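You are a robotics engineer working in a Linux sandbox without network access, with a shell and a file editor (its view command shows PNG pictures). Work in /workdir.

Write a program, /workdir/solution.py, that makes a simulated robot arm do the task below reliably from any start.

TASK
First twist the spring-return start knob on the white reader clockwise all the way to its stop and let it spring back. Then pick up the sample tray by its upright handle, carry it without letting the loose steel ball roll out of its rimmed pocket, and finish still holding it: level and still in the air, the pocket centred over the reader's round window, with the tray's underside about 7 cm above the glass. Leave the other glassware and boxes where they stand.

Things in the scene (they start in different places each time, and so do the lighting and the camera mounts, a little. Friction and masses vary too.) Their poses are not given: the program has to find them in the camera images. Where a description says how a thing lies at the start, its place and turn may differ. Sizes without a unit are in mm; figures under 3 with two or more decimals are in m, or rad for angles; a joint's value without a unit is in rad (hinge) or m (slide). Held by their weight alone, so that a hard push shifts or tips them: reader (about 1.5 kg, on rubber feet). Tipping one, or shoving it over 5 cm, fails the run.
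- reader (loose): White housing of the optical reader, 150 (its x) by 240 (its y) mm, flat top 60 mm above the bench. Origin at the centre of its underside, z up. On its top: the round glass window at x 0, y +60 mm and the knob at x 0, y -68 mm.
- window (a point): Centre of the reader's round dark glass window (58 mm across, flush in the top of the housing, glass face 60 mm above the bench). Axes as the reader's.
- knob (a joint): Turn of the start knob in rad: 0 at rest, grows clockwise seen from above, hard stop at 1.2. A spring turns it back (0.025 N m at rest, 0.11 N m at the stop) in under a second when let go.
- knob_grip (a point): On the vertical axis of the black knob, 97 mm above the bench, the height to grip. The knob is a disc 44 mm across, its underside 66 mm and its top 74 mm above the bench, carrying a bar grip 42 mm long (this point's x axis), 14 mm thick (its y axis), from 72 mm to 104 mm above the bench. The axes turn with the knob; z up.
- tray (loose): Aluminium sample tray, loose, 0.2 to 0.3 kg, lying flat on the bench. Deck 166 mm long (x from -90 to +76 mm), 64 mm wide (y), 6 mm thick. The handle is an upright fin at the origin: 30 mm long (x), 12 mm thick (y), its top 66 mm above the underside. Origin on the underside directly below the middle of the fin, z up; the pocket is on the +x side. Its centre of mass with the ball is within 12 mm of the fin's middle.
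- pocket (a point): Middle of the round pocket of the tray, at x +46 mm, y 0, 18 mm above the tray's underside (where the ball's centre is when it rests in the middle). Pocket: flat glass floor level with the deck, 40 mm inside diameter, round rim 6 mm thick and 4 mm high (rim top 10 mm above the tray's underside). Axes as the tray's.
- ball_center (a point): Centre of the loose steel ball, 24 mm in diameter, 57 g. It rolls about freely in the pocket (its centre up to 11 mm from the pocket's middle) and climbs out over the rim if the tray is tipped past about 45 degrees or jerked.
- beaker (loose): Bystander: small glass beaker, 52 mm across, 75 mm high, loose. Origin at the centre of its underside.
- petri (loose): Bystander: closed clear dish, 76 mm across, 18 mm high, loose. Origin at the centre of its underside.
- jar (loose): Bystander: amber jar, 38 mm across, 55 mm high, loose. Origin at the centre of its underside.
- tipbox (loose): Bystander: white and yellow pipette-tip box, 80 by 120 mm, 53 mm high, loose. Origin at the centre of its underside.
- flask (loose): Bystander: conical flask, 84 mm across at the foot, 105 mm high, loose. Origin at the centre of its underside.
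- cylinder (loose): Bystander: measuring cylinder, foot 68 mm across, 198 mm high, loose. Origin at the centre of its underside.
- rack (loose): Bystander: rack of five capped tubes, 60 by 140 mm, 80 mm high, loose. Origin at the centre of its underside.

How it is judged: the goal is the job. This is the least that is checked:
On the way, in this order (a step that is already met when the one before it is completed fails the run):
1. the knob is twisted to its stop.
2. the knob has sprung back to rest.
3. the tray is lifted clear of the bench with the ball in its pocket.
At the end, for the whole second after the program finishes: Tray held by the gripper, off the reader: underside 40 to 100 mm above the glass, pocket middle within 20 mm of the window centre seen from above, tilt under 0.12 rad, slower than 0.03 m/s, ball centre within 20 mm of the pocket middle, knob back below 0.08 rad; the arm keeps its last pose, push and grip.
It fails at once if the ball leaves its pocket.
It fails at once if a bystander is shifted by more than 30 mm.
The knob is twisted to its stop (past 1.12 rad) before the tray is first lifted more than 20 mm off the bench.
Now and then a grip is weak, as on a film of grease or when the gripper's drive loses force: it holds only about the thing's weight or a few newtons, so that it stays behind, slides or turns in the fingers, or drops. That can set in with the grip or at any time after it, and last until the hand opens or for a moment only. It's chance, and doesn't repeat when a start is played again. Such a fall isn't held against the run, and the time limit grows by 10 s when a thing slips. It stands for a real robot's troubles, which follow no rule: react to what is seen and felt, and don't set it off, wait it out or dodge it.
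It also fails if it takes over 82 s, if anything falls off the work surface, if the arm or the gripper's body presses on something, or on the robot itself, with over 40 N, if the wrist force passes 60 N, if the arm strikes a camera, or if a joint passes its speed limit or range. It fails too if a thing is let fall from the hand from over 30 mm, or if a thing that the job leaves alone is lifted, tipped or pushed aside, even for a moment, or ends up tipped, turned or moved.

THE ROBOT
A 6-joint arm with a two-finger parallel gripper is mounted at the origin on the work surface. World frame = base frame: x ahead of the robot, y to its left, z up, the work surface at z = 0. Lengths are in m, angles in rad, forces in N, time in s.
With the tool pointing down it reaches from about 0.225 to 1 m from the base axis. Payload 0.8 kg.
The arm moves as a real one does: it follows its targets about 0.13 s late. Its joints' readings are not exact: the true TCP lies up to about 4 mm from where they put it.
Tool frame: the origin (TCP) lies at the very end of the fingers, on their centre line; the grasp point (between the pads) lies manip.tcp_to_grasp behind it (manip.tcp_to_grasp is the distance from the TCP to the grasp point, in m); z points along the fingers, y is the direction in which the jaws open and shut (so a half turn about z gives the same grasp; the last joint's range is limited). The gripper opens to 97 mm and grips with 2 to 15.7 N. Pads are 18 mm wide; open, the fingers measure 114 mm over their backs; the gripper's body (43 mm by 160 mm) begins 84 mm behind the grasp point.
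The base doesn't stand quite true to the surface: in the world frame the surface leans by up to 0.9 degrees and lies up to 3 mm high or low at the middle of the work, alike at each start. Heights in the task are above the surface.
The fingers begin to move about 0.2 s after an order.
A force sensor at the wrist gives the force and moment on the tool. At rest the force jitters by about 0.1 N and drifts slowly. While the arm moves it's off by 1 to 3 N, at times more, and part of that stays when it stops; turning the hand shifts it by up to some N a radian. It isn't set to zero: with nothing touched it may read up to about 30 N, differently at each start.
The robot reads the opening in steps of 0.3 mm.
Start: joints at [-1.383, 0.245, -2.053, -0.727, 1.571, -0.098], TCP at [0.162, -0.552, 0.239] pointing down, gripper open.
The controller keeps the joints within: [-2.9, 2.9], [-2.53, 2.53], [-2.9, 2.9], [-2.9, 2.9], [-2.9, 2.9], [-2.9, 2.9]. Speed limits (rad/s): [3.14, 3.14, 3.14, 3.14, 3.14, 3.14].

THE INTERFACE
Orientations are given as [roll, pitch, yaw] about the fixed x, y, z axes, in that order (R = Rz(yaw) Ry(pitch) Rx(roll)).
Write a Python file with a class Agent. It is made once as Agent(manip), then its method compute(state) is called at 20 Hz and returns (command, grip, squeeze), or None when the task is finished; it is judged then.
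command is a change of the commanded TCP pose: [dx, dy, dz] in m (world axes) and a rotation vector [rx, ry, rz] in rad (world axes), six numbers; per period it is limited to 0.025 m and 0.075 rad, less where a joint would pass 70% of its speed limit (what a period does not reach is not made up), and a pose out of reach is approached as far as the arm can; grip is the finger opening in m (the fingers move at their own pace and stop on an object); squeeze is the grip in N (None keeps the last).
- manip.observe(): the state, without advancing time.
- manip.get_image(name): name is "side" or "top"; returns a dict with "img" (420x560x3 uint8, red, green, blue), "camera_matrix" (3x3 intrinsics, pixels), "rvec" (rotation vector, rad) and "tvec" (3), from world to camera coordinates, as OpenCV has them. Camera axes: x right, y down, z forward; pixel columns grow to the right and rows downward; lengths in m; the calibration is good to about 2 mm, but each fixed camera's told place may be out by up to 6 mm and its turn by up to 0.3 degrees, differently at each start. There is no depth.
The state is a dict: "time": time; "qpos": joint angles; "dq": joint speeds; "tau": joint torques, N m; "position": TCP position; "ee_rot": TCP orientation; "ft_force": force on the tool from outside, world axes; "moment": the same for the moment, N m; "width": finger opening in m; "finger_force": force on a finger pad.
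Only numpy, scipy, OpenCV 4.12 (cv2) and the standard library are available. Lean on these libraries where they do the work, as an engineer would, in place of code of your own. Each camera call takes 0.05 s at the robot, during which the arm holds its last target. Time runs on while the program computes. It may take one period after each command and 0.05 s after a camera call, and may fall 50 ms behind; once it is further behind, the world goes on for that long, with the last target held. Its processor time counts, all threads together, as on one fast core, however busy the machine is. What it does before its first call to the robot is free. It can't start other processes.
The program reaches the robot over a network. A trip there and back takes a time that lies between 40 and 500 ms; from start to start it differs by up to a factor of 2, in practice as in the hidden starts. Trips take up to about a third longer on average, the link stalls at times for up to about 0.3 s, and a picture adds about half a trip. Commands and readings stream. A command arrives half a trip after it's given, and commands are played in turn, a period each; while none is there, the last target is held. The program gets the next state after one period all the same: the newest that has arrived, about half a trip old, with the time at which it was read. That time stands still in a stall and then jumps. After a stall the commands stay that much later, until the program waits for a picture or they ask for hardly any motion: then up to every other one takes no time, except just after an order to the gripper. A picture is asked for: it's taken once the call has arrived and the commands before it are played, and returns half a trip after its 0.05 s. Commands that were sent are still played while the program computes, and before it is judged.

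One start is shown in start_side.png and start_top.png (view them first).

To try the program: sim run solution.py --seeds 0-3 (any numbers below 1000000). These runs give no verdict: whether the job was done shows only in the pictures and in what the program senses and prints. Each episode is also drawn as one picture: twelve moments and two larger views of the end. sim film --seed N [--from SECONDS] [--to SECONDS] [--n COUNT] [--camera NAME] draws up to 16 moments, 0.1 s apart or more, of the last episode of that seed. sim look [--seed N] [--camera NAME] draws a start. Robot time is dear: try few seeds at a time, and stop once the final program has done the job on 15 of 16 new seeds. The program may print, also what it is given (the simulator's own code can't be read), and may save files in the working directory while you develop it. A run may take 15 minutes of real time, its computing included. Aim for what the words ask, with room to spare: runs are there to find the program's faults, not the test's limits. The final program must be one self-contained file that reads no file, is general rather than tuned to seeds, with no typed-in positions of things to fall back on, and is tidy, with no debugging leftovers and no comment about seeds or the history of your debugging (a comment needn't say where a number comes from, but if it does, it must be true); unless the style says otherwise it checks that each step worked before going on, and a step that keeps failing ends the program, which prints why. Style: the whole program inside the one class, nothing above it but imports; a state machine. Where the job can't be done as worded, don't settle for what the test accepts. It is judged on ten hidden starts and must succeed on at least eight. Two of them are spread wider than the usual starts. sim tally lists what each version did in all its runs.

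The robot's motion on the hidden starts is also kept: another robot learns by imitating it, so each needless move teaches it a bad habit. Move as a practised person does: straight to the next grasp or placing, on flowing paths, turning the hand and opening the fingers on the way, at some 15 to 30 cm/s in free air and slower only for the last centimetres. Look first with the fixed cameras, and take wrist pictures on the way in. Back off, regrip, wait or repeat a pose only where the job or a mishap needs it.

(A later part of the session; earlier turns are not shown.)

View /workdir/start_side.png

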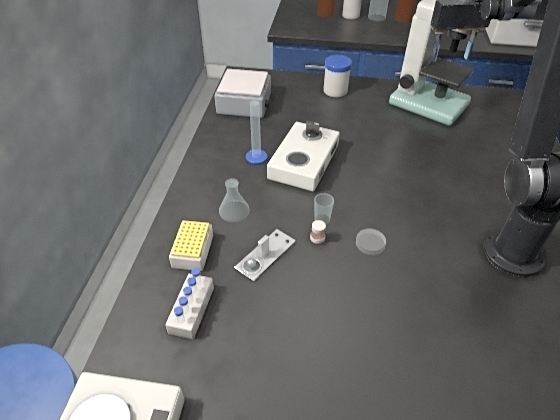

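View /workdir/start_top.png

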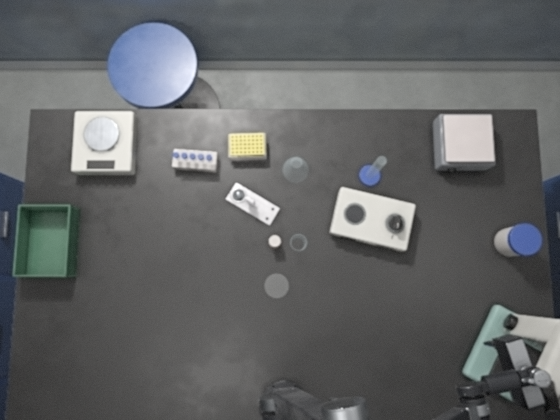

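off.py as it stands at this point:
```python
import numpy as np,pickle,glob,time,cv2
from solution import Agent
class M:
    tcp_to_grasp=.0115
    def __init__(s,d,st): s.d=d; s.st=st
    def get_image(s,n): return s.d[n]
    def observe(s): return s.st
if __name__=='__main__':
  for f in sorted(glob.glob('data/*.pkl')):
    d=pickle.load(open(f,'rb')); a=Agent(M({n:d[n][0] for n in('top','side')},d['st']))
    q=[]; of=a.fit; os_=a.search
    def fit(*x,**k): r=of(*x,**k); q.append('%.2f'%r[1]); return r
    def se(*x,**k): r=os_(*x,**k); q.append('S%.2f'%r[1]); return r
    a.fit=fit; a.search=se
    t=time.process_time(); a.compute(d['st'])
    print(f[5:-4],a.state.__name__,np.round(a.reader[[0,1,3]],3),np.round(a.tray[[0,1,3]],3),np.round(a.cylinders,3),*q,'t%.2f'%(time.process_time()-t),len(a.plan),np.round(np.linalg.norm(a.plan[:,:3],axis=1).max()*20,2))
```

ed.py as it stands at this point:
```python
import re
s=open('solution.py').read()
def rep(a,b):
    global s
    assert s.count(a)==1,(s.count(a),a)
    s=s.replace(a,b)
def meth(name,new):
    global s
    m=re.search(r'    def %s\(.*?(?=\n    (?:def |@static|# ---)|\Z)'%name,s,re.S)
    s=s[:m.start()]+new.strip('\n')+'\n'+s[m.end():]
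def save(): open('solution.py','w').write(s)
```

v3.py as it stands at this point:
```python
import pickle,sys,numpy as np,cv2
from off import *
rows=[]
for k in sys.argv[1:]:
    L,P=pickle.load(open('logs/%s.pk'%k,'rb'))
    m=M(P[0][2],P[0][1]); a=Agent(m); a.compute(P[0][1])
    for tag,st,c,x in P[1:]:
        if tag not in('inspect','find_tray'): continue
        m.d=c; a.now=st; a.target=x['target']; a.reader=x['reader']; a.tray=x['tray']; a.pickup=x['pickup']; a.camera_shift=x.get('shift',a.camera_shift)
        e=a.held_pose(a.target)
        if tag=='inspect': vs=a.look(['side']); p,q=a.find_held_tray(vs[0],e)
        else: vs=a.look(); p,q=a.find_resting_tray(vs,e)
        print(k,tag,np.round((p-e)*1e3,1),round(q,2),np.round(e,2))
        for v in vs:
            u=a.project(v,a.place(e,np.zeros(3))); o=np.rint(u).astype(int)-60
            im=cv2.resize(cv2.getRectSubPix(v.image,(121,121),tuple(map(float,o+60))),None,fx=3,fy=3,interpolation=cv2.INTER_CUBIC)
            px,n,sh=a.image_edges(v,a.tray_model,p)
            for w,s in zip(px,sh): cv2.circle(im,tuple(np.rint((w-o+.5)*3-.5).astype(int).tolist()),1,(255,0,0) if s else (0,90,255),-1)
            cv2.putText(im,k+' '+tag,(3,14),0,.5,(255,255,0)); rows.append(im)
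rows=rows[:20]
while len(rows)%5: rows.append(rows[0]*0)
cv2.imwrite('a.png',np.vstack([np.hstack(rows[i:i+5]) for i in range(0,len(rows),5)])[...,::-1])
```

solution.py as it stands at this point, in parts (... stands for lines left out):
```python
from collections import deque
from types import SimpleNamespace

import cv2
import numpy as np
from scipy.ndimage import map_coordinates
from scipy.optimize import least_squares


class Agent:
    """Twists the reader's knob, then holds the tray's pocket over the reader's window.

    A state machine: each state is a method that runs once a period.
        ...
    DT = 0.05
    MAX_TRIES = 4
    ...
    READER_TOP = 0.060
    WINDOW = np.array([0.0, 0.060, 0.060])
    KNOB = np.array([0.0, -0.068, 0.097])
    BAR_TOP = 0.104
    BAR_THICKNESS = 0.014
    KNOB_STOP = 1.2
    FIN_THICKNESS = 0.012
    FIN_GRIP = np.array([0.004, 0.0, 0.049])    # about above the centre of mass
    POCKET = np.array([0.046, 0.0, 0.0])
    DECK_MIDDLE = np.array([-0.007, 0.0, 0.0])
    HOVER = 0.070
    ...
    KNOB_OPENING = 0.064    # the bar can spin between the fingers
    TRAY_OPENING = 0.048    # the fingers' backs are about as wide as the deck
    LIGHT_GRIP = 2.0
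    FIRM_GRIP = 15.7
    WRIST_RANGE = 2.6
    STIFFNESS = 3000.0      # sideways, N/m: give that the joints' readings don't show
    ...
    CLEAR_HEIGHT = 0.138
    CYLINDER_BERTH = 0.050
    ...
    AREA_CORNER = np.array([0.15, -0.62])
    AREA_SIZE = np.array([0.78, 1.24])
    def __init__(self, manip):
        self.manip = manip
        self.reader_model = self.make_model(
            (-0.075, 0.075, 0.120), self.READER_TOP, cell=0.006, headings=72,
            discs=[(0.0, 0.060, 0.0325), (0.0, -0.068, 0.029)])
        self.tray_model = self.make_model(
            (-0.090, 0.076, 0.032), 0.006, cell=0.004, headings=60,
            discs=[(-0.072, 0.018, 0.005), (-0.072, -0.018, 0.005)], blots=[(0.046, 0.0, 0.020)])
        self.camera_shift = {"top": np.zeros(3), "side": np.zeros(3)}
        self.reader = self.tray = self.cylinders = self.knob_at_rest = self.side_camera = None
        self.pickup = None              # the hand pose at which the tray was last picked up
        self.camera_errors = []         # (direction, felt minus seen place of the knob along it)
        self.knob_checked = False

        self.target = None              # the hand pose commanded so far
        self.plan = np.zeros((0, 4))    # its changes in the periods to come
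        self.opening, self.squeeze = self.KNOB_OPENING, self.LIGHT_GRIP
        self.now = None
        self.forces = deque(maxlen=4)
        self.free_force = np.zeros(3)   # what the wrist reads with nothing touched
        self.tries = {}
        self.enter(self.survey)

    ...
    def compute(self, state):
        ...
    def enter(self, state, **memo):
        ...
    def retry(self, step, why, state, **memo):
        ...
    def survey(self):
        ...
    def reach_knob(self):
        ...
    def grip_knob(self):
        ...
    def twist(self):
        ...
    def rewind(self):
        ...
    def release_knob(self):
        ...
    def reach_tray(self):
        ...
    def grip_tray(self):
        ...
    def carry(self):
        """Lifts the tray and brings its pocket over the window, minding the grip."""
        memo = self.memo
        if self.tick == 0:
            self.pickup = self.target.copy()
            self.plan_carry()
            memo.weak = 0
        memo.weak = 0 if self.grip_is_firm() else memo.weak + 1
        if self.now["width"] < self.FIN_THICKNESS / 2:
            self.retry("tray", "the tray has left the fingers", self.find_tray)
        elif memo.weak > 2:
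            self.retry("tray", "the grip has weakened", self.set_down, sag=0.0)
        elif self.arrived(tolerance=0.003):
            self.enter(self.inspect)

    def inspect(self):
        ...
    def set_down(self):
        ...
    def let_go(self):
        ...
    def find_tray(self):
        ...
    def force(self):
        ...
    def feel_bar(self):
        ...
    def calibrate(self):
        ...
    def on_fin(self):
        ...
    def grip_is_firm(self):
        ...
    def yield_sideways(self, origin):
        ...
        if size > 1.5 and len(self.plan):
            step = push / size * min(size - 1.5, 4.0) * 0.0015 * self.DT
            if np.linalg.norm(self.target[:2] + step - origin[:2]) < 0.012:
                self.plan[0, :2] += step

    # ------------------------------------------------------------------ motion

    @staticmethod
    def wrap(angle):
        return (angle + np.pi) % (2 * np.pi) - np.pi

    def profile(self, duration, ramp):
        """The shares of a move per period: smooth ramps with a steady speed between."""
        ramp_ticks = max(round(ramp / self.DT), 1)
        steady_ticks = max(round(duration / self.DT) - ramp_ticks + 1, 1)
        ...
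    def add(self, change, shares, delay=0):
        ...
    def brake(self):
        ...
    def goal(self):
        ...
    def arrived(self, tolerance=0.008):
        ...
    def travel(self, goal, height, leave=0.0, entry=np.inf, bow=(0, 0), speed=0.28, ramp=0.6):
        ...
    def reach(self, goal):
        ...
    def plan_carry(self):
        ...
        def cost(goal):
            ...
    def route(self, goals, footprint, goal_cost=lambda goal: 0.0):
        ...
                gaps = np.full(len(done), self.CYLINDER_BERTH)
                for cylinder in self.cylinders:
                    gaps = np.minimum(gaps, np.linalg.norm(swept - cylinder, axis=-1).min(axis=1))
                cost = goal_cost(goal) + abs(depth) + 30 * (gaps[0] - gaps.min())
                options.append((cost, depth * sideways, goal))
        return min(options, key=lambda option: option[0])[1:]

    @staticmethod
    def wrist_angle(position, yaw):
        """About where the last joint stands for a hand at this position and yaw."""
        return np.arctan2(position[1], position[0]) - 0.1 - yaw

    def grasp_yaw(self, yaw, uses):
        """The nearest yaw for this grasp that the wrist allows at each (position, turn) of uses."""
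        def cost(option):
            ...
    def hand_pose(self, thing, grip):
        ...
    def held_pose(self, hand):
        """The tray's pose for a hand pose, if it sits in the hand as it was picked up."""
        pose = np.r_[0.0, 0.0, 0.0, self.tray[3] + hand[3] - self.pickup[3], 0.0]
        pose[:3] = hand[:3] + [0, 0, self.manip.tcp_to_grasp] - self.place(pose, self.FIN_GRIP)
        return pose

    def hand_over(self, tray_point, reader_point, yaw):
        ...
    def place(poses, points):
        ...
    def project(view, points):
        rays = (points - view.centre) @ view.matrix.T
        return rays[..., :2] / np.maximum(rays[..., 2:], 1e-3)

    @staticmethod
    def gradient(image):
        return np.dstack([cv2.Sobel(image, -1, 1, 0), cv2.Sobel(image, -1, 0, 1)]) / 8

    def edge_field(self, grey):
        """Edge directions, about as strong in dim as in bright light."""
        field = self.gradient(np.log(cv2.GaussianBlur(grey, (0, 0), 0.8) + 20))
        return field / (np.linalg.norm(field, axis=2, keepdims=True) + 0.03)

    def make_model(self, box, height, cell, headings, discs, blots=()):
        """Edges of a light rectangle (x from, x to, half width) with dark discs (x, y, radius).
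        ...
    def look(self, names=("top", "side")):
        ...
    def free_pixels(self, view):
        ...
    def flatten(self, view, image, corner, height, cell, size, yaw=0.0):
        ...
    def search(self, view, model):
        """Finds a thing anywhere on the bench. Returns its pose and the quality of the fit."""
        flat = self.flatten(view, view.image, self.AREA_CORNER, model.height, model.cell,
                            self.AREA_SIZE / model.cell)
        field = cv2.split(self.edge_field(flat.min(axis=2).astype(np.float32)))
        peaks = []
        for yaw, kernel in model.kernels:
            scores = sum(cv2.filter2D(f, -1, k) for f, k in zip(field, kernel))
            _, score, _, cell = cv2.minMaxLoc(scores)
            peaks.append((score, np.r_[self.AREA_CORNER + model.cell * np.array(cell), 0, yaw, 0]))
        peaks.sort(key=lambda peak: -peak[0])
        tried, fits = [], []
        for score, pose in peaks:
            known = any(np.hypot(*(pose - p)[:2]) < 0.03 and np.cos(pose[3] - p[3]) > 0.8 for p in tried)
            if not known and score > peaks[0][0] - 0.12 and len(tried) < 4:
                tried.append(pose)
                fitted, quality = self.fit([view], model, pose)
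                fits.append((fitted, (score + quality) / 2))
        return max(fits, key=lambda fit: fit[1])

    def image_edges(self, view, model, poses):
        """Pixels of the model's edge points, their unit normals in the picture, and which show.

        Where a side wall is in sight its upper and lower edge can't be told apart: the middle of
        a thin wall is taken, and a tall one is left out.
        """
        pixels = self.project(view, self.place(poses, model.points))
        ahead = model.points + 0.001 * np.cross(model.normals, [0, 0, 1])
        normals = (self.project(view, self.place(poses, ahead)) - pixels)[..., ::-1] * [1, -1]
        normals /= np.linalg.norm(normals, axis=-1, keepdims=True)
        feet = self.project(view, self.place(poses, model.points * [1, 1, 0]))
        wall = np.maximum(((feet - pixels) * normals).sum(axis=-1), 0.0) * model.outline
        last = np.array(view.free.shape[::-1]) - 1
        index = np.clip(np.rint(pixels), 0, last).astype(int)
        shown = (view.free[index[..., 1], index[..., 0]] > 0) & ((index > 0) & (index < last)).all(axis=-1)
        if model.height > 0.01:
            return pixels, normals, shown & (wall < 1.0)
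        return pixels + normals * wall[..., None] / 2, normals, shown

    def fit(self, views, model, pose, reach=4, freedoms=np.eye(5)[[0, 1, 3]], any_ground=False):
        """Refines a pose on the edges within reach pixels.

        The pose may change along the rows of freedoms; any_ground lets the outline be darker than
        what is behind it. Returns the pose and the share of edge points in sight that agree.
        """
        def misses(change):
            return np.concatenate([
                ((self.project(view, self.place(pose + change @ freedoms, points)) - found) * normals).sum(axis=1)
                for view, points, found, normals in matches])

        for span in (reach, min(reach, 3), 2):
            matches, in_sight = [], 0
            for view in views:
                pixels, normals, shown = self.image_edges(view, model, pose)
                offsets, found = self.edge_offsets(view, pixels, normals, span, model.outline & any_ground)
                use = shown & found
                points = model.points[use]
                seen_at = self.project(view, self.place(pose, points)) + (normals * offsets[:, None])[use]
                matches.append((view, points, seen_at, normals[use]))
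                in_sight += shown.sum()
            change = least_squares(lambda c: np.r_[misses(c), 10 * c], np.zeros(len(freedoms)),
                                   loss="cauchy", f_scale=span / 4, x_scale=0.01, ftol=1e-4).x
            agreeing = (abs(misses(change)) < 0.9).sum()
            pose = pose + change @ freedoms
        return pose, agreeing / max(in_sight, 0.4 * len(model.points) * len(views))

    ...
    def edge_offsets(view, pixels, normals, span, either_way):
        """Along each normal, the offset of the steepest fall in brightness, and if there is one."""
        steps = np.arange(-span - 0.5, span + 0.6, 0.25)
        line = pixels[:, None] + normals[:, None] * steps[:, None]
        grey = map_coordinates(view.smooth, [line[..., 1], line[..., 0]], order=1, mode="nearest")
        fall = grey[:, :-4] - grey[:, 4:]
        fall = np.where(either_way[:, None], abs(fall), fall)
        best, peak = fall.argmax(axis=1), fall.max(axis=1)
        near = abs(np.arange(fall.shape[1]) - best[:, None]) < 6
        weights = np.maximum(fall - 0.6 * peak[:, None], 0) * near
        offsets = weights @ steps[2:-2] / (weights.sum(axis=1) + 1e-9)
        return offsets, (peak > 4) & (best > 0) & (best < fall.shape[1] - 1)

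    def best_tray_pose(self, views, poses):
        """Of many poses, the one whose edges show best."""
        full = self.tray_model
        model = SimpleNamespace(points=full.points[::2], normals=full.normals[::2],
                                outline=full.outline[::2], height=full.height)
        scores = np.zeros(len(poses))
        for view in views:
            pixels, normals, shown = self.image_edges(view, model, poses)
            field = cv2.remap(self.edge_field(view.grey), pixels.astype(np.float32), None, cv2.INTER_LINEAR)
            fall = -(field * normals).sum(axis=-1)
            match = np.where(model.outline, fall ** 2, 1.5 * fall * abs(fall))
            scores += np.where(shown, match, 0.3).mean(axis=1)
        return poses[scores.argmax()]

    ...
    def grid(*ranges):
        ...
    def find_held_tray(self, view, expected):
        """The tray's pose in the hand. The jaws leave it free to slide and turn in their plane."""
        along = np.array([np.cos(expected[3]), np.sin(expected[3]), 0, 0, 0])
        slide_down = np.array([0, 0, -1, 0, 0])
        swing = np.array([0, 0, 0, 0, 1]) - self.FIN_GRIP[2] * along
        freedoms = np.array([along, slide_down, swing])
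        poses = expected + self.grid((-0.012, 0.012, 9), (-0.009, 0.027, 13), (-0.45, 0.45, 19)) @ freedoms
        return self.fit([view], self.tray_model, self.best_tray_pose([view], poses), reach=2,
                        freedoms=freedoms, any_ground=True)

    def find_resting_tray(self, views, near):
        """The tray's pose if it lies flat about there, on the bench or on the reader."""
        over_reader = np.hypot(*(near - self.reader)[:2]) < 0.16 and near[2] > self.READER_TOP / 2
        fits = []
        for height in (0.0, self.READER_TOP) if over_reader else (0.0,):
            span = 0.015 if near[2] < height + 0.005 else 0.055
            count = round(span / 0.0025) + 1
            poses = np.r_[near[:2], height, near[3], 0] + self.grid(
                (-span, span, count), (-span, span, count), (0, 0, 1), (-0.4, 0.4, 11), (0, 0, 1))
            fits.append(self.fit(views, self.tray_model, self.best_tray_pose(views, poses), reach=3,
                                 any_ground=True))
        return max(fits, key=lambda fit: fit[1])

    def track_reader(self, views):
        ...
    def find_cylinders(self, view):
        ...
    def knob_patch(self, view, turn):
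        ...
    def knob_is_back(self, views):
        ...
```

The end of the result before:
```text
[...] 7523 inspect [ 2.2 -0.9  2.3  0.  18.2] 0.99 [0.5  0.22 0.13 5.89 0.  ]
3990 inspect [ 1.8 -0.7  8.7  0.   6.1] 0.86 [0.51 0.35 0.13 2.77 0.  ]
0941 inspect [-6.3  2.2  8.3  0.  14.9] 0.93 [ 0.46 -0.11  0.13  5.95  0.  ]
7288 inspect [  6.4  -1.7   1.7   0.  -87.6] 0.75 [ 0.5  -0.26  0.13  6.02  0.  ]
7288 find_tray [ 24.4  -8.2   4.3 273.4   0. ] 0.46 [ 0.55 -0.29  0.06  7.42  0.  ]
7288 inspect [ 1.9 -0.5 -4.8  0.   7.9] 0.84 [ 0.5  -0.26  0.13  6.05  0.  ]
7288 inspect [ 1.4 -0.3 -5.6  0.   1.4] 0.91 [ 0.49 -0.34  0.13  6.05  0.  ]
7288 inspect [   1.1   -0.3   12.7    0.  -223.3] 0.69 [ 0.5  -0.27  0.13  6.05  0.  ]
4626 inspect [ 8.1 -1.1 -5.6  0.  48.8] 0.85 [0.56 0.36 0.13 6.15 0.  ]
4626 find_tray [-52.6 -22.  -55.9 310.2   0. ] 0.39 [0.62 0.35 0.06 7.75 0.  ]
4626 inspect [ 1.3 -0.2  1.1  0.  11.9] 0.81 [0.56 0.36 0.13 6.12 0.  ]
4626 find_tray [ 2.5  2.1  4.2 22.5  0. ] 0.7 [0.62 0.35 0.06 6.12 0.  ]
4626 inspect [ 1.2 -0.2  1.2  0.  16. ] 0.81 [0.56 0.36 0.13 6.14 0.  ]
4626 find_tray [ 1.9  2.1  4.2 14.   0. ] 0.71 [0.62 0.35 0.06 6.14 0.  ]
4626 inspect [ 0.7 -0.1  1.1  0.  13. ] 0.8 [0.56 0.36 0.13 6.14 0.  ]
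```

```bash
cd /workdir; cat > v4.py <<'E'
import pickle,sys,numpy as np,cv2
from off import *
rows=[]
L,P=pickle.load(open('logs/7288.pk','rb'))
m=M(P[0][2],P[0][1]); a=Agent(m); a.compute(P[0][1])
for tag,st,c,x in P[1:]:
    if tag!='inspect': continue
    m.d=c; a.now=st; a.target=x['target']; a.reader=x['reader']; a.tray=x['tray']; a.pickup=x['pickup']
    e=a.held_pose(a.target); v=a.look(['side'])[0]; p,q=a.find_held_tray(v,e)
    u=a.project(v,a.place(e,np.zeros(3))); o=np.rint(u).astype(int)-[45,25]
    im=cv2.resize(v.image[o[1]:o[1]+50,o[0]:o[0]+90],None,fx=9,fy=9,interpolation=cv2.INTER_CUBIC); raw=im.copy()
    px,n,sh=a.image_edges(v,a.tray_model,p)
    for w,s in zip(px,sh): cv2.circle(im,tuple(np.rint((w-o+.5)*9-.5).astype(int).tolist()),2,(255,0,0) if s else (0,90,255),-1)
    rows.append(np.hstack([raw,im]))
cv2.imwrite('a.png',np.vstack([rows[0],rows[1],rows[3]])[...,::-1])
E
python3 v4.py
```

View /workdir/a.png

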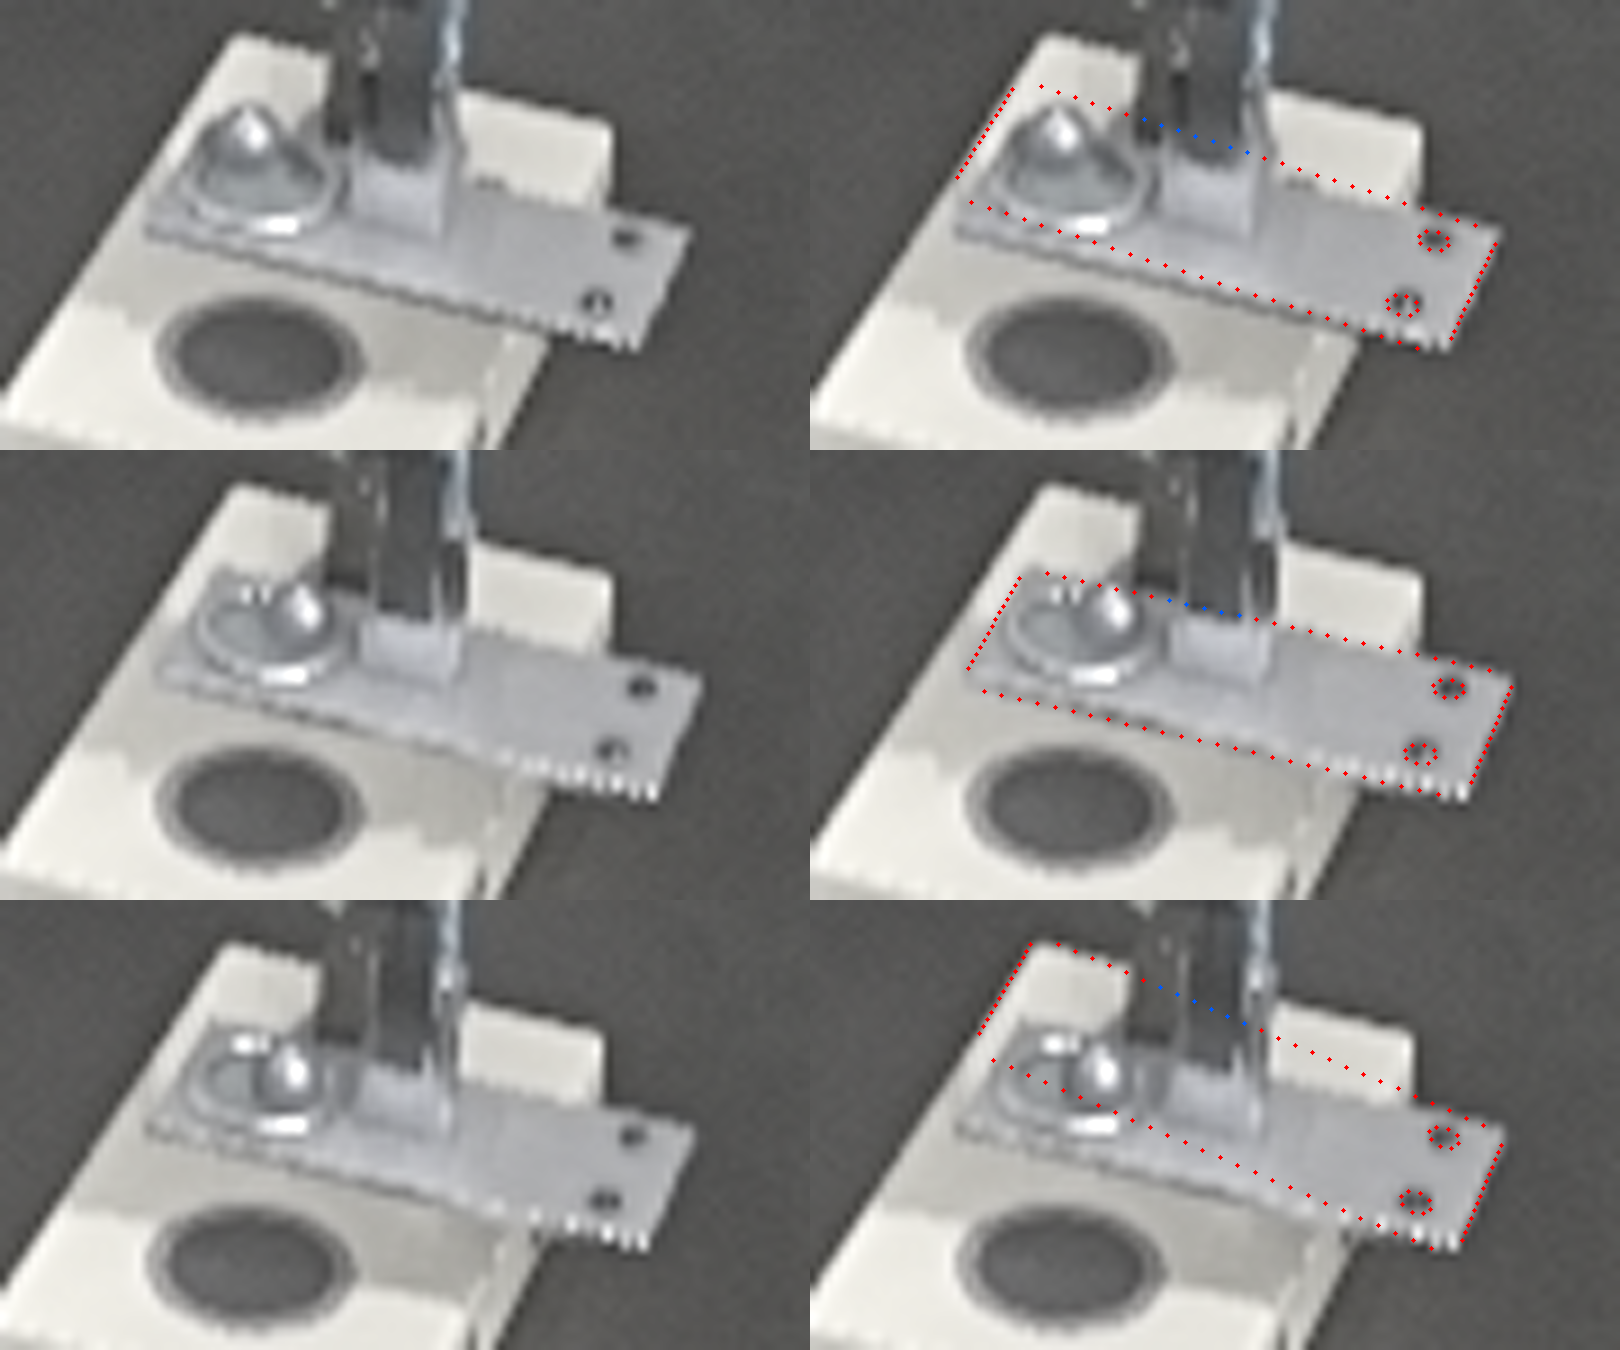

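```bash
cd /workdir; python3 - <<'E'
from ed import *
rep('''    def edge_field(self, grey):
        """Edge directions, about as strong in dim as in bright light."""''','''    def edge_field(self, grey, faint):
        """Edge directions: near unit length wherever the contrast per pixel is well over faint."""''')
rep("keepdims=True) + 0.03)","keepdims=True) + faint)")
rep("astype(np.float32)))\n        peaks","astype(np.float32), 0.03))\n        peaks")
meth('image_edges','''
    def image_edges(self, view, model, poses):
        """The model's edge points in a picture.

        Returns their pixels, their unit normals, how many pixels of side wall show beyond each,
        and which of them are in sight.
        """
        pixels = self.project(view, self.place(poses, model.points))
        ahead = model.points + 0.001 * np.cross(model.normals, [0, 0, 1])
        normals = (self.project(view, self.place(poses, ahead)) - pixels)[..., ::-1] * [1, -1]
        normals /= np.linalg.norm(normals, axis=-1, keepdims=True)
        feet = self.project(view, self.place(poses, model.points * [1, 1, 0]))
        wall = np.maximum(((feet - pixels) * normals).sum(axis=-1), 0.0) * model.outline
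        return pixels, normals, wall, self.sample(view.free, pixels) > 0
''')
rep('''    @staticmethod
    def gradient(''','''    @staticmethod
    def sample(image, pixels):
        values = cv2.remap(image, np.float32(pixels).reshape(-1, pixels.shape[-2], 2), None, cv2.INTER_LINEAR)
        return values.reshape(pixels.shape[:-1] + image.shape[2:])

    @staticmethod
    def gradient(''')
rep('''                pixels, normals, shown = self.image_edges(view, model, pose)
''','''                pixels, normals, wall, shown = self.image_edges(view, model, pose)
                shown &= wall < 1.0     # a wall's upper and lower edge are easily confused
''')
rep('''                points = model.points[use]
                seen_at = self.project(view, self.place(pose, points)) + (normals * offsets[:, None])[use]
                matches.append((view, points, seen_at, normals[use]))
''','''                seen_at = pixels + normals * offsets[:, None]
                matches.append((view, model.points[use], seen_at[use], normals[use]))
''')
rep('''    @staticmethod
    def edge_offsets(view,''','''    def edge_offsets(self, view,''')
rep('''        line = pixels[:, None] + normals[:, None] * steps[:, None]
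        grey = map_coordinates(view.smooth, [line[..., 1], line[..., 0]], order=1, mode="nearest")
''','''        grey = self.sample(view.smooth, pixels[:, None] + normals[:, None] * steps[:, None])
''')
rep("from scipy.ndimage import map_coordinates\n","")
meth('best_tray_pose','''
    def tray_scores(self, views, poses):
        """For many poses, how well the picture's edges, strong or faint, run along the tray's."""
        model = SimpleNamespace(**{key: getattr(self.tray_model, key)[::2]
                                   for key in ("points", "normals", "outline")})
        scores = np.zeros(len(poses))
        for view in views:
            field = self.edge_field(view.grey, 0.006)
            pixels, normals, wall, shown = self.image_edges(view, model, poses)
            upper, lower = (-(self.sample(field, at) * normals).sum(axis=-1)
                            for at in (pixels, pixels + normals * wall[..., None]))
            match = np.where(model.outline, np.maximum(abs(upper), abs(lower)), np.maximum(upper, 0))
            scores += np.where(shown, match ** 4, 0.3).mean(axis=1) / len(views)
        return scores
''')
rep('''        poses = expected + self.grid((-0.012, 0.012, 9), (-0.009, 0.027, 13), (-0.45, 0.45, 19)) @ freedoms
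        return self.fit([view], self.tray_model, self.best_tray_pose([view], poses), reach=2,
                        freedoms=freedoms, any_ground=True)
''','''        slips = self.grid((-0.012, 0.012, 9), (-0.009, 0.027, 13), (-0.44, 0.44, 23))
        best = slips[self.tray_scores([view], expected + slips @ freedoms).argmax()]
        slips = best + self.grid((-0.004, 0.004, 7), (-0.004, 0.004, 9), (-0.06, 0.06, 11))
        scores = self.tray_scores([view], expected + slips @ freedoms)
        best = np.average(slips, axis=0, weights=np.exp((scores - scores.max()) / 0.02))
        return expected + best @ freedoms, scores.max()
''')
rep('''            fits.append(self.fit(views, self.tray_model, self.best_tray_pose(views, poses), reach=3,
                                 any_ground=True))
''','''            best = poses[self.tray_scores(views, poses).argmax()]
            fits.append(self.fit(views, self.tray_model, best, reach=2, any_ground=True))
''')
rep("reach=4, freedoms=np.eye(5)[[0, 1, 3]], any_ground","reach=4, any_ground")
rep('''        """Refines a pose on the edges within reach pixels.

        The pose may change along the rows of freedoms; any_ground lets the outline be darker than
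        what is behind it. Returns the pose and the share of edge points in sight that agree.
        """
''','''        """Refines a level pose's x, y and yaw on the edges within reach pixels.

        any_ground lets the outline be darker than what is behind it. Returns the pose and the
        share of the edge points in sight that agree with it.
        """
        freedoms = np.eye(5)[[0, 1, 3]]

''')
rep("self.tray[3] + hand[3] - self.pickup[3]","hand[3] + self.tray_in_hand")
rep("            self.pickup = self.target.copy()\n","            self.pickup = self.target.copy()\n            self.tray_in_hand = self.tray[3] - self.target[3]\n")
rep("was last picked up\n","was last picked up\n        self.tray_in_hand = 0.0         # the tray's yaw less the hand's: a multiple of half a turn\n")
save()
E
sed -i "s/px,n,sh=/px,n,_,sh=/; s/a.pickup=x\['pickup'\]/a.pickup=x['pickup']; a.tray_in_hand=np.pi*round((a.tray[3]-(a.target if tag=='find_tray' and abs(np.sin(a.tray[3]-a.target[3]))<.05 else a.pickup)[3])\/np.pi)/" v3.py
python3 - <<'E'
s=open('v3.py').read()
s=s.replace("        for v in vs:","""        if tag=='inspect':
            t=time.process_time(); r=[a.find_held_tray(vs[0],e+d)[0] for d in np.array([[0,0,.015,0,.13],[0,0,.005,0,-.21],[0,0,.0,0,.3]])]
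            print('      wrong start',np.round([(x-e)[[2,4]]*1e3 for x in r]).tolist(),'absent %.2f'%a.find_held_tray(vs[0],e+[0,0,.1,0,0])[1],'t %.2f'%((time.process_time()-t)/4))
        for v in vs:""")
open('v3.py','w').write(s)
E
python3 off.py | sed -E 's/.*\]\] //' | paste - - | head -3;python3 v3.py 1207 7450 7523 3990 0941 7288 4626
```

```text
0.98 0.69 S0.92 0.79 1.00 S0.89 t0.95 73 0.32	0.97 0.63 S0.92 0.80 1.00 S0.88 t1.14 55 0.31
0.99 0.69 S0.92 0.75 1.00 S0.90 t1.01 74 0.32	0.97 0.67 S0.92 0.74 0.95 S0.86 t1.11 53 0.31
0.99 0.78 S0.93 0.71 0.93 S0.87 t1.06 74 0.32	0.92 0.78 S0.90 0.75 0.95 S0.88 t0.99 54 0.31
1207 inspect [-3.6  6.3  3.3  0.  35.3] 0.58 [ 0.57 -0.23  0.13  2.08  0.  ]
      wrong start [[3.0, 39.0], [4.0, -11.0], [3.0, 45.0]] absent 0.29 t 0.11
7450 inspect [-1.1  0.5  0.2  0.  -2.1] 0.69 [ 0.38 -0.09  0.13  5.86  0.  ]
      wrong start [[0.0, -1.0], [1.0, -6.0], [-1.0, 20.0]] absent 0.22 t 0.09
7523 inspect [ 1.6 -0.7  2.6  0.   6.1] 0.66 [0.5  0.22 0.13 5.89 0.  ]
      wrong start [[2.0, 9.0], [3.0, 5.0], [2.0, 11.0]] absent 0.31 t 0.09
3990 inspect [ 2.4 -0.9  7.2  0.  -5.5] 0.58 [0.51 0.35 0.13 2.77 0.  ]
      wrong start [[7.0, -4.0], [7.0, 2.0], [8.0, 26.0]] absent 0.39 t 0.09
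0941 inspect [-6.1  2.1  7.9  0.  12.7] 0.71 [ 0.46 -0.11  0.13  5.95  0.  ]
      wrong start [[8.0, 14.0], [8.0, 11.0], [2.0, 93.0]] absent 0.24 t 0.11
7288 inspect [  6.4  -1.7   2.4   0.  -86.8] 0.59 [ 0.5  -0.26  0.13  6.02  0.  ]
      wrong start [[3.0, -97.0], [2.0, -89.0], [2.0, -90.0]] absent 0.25 t 0.11
7288 find_tray [ 6.8  5.8  4.3 26.6  0. ] 0.76 [ 0.55 -0.28  0.06  6.02  0.  ]
7288 inspect [ 0.7 -0.2 -3.7  0.   3.4] 0.58 [ 0.5  -0.26  0.13  6.05  0.  ]
      wrong start [[-4.0, 4.0], [-4.0, 4.0], [-4.0, 7.0]] absent 0.26 t 0.09
7288 inspect [  0.9  -0.2  -3.1   0.  -20.4] 0.66 [ 0.49 -0.34  0.13  6.05  0.  ]
      wrong start [[-3.0, -19.0], [-3.0, -15.0], [-4.0, -7.0]] absent 0.23 t 0.10
7288 inspect [ 0.9 -0.2 -3.7  0.   2. ] 0.58 [ 0.5  -0.27  0.13  6.05  0.  ]
      wrong start [[-4.0, 3.0], [-4.0, 3.0], [-4.0, 6.0]] absent 0.24 t 0.10
4626 inspect [ 7.9 -1.1 -5.6  0.  42.5] 0.67 [0.56 0.36 0.13 6.15 0.  ]
      wrong start [[-6.0, 45.0], [3.0, -92.0], [-6.0, 47.0]] absent 0.27 t 0.09
4626 find_tray [ 10.5  -2.6   4.1 -26.1   0. ] 0.72 [0.62 0.35 0.06 6.15 0.  ]
4626 inspect [ 1.  -0.2  1.2  0.  -5.5] 0.67 [0.56 0.36 0.13 6.12 0.  ]
      wrong start [[1.0, -2.0], [3.0, -36.0], [1.0, 2.0]] absent 0.26 t 0.10
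4626 find_tray [ 2.2  0.5  4.2 11.6  0. ] 0.7 [0.62 0.35 0.06 6.12 0.  ]
4626 inspect [  1.1  -0.2   4.7   0.  -52.2] 0.67 [0.56 0.36 0.13 6.14 0.  ]
      wrong start [[5.0, -48.0], [4.0, -37.0], [1.0, 1.0]] absent 0.26 t 0.09
4626 find_tray [1.6 0.1 4.2 4.8 0. ] 0.72 [0.62 0.35 0.06 6.14 0.  ]
4626 inspect [ 0.6 -0.1  0.9  0.  -4.1] 0.67 [0.56 0.36 0.13 6.14 0.  ]
      wrong start [[1.0, -1.0], [0.0, 9.0], [1.0, 3.0]] absent 0.27 t 0.08
```

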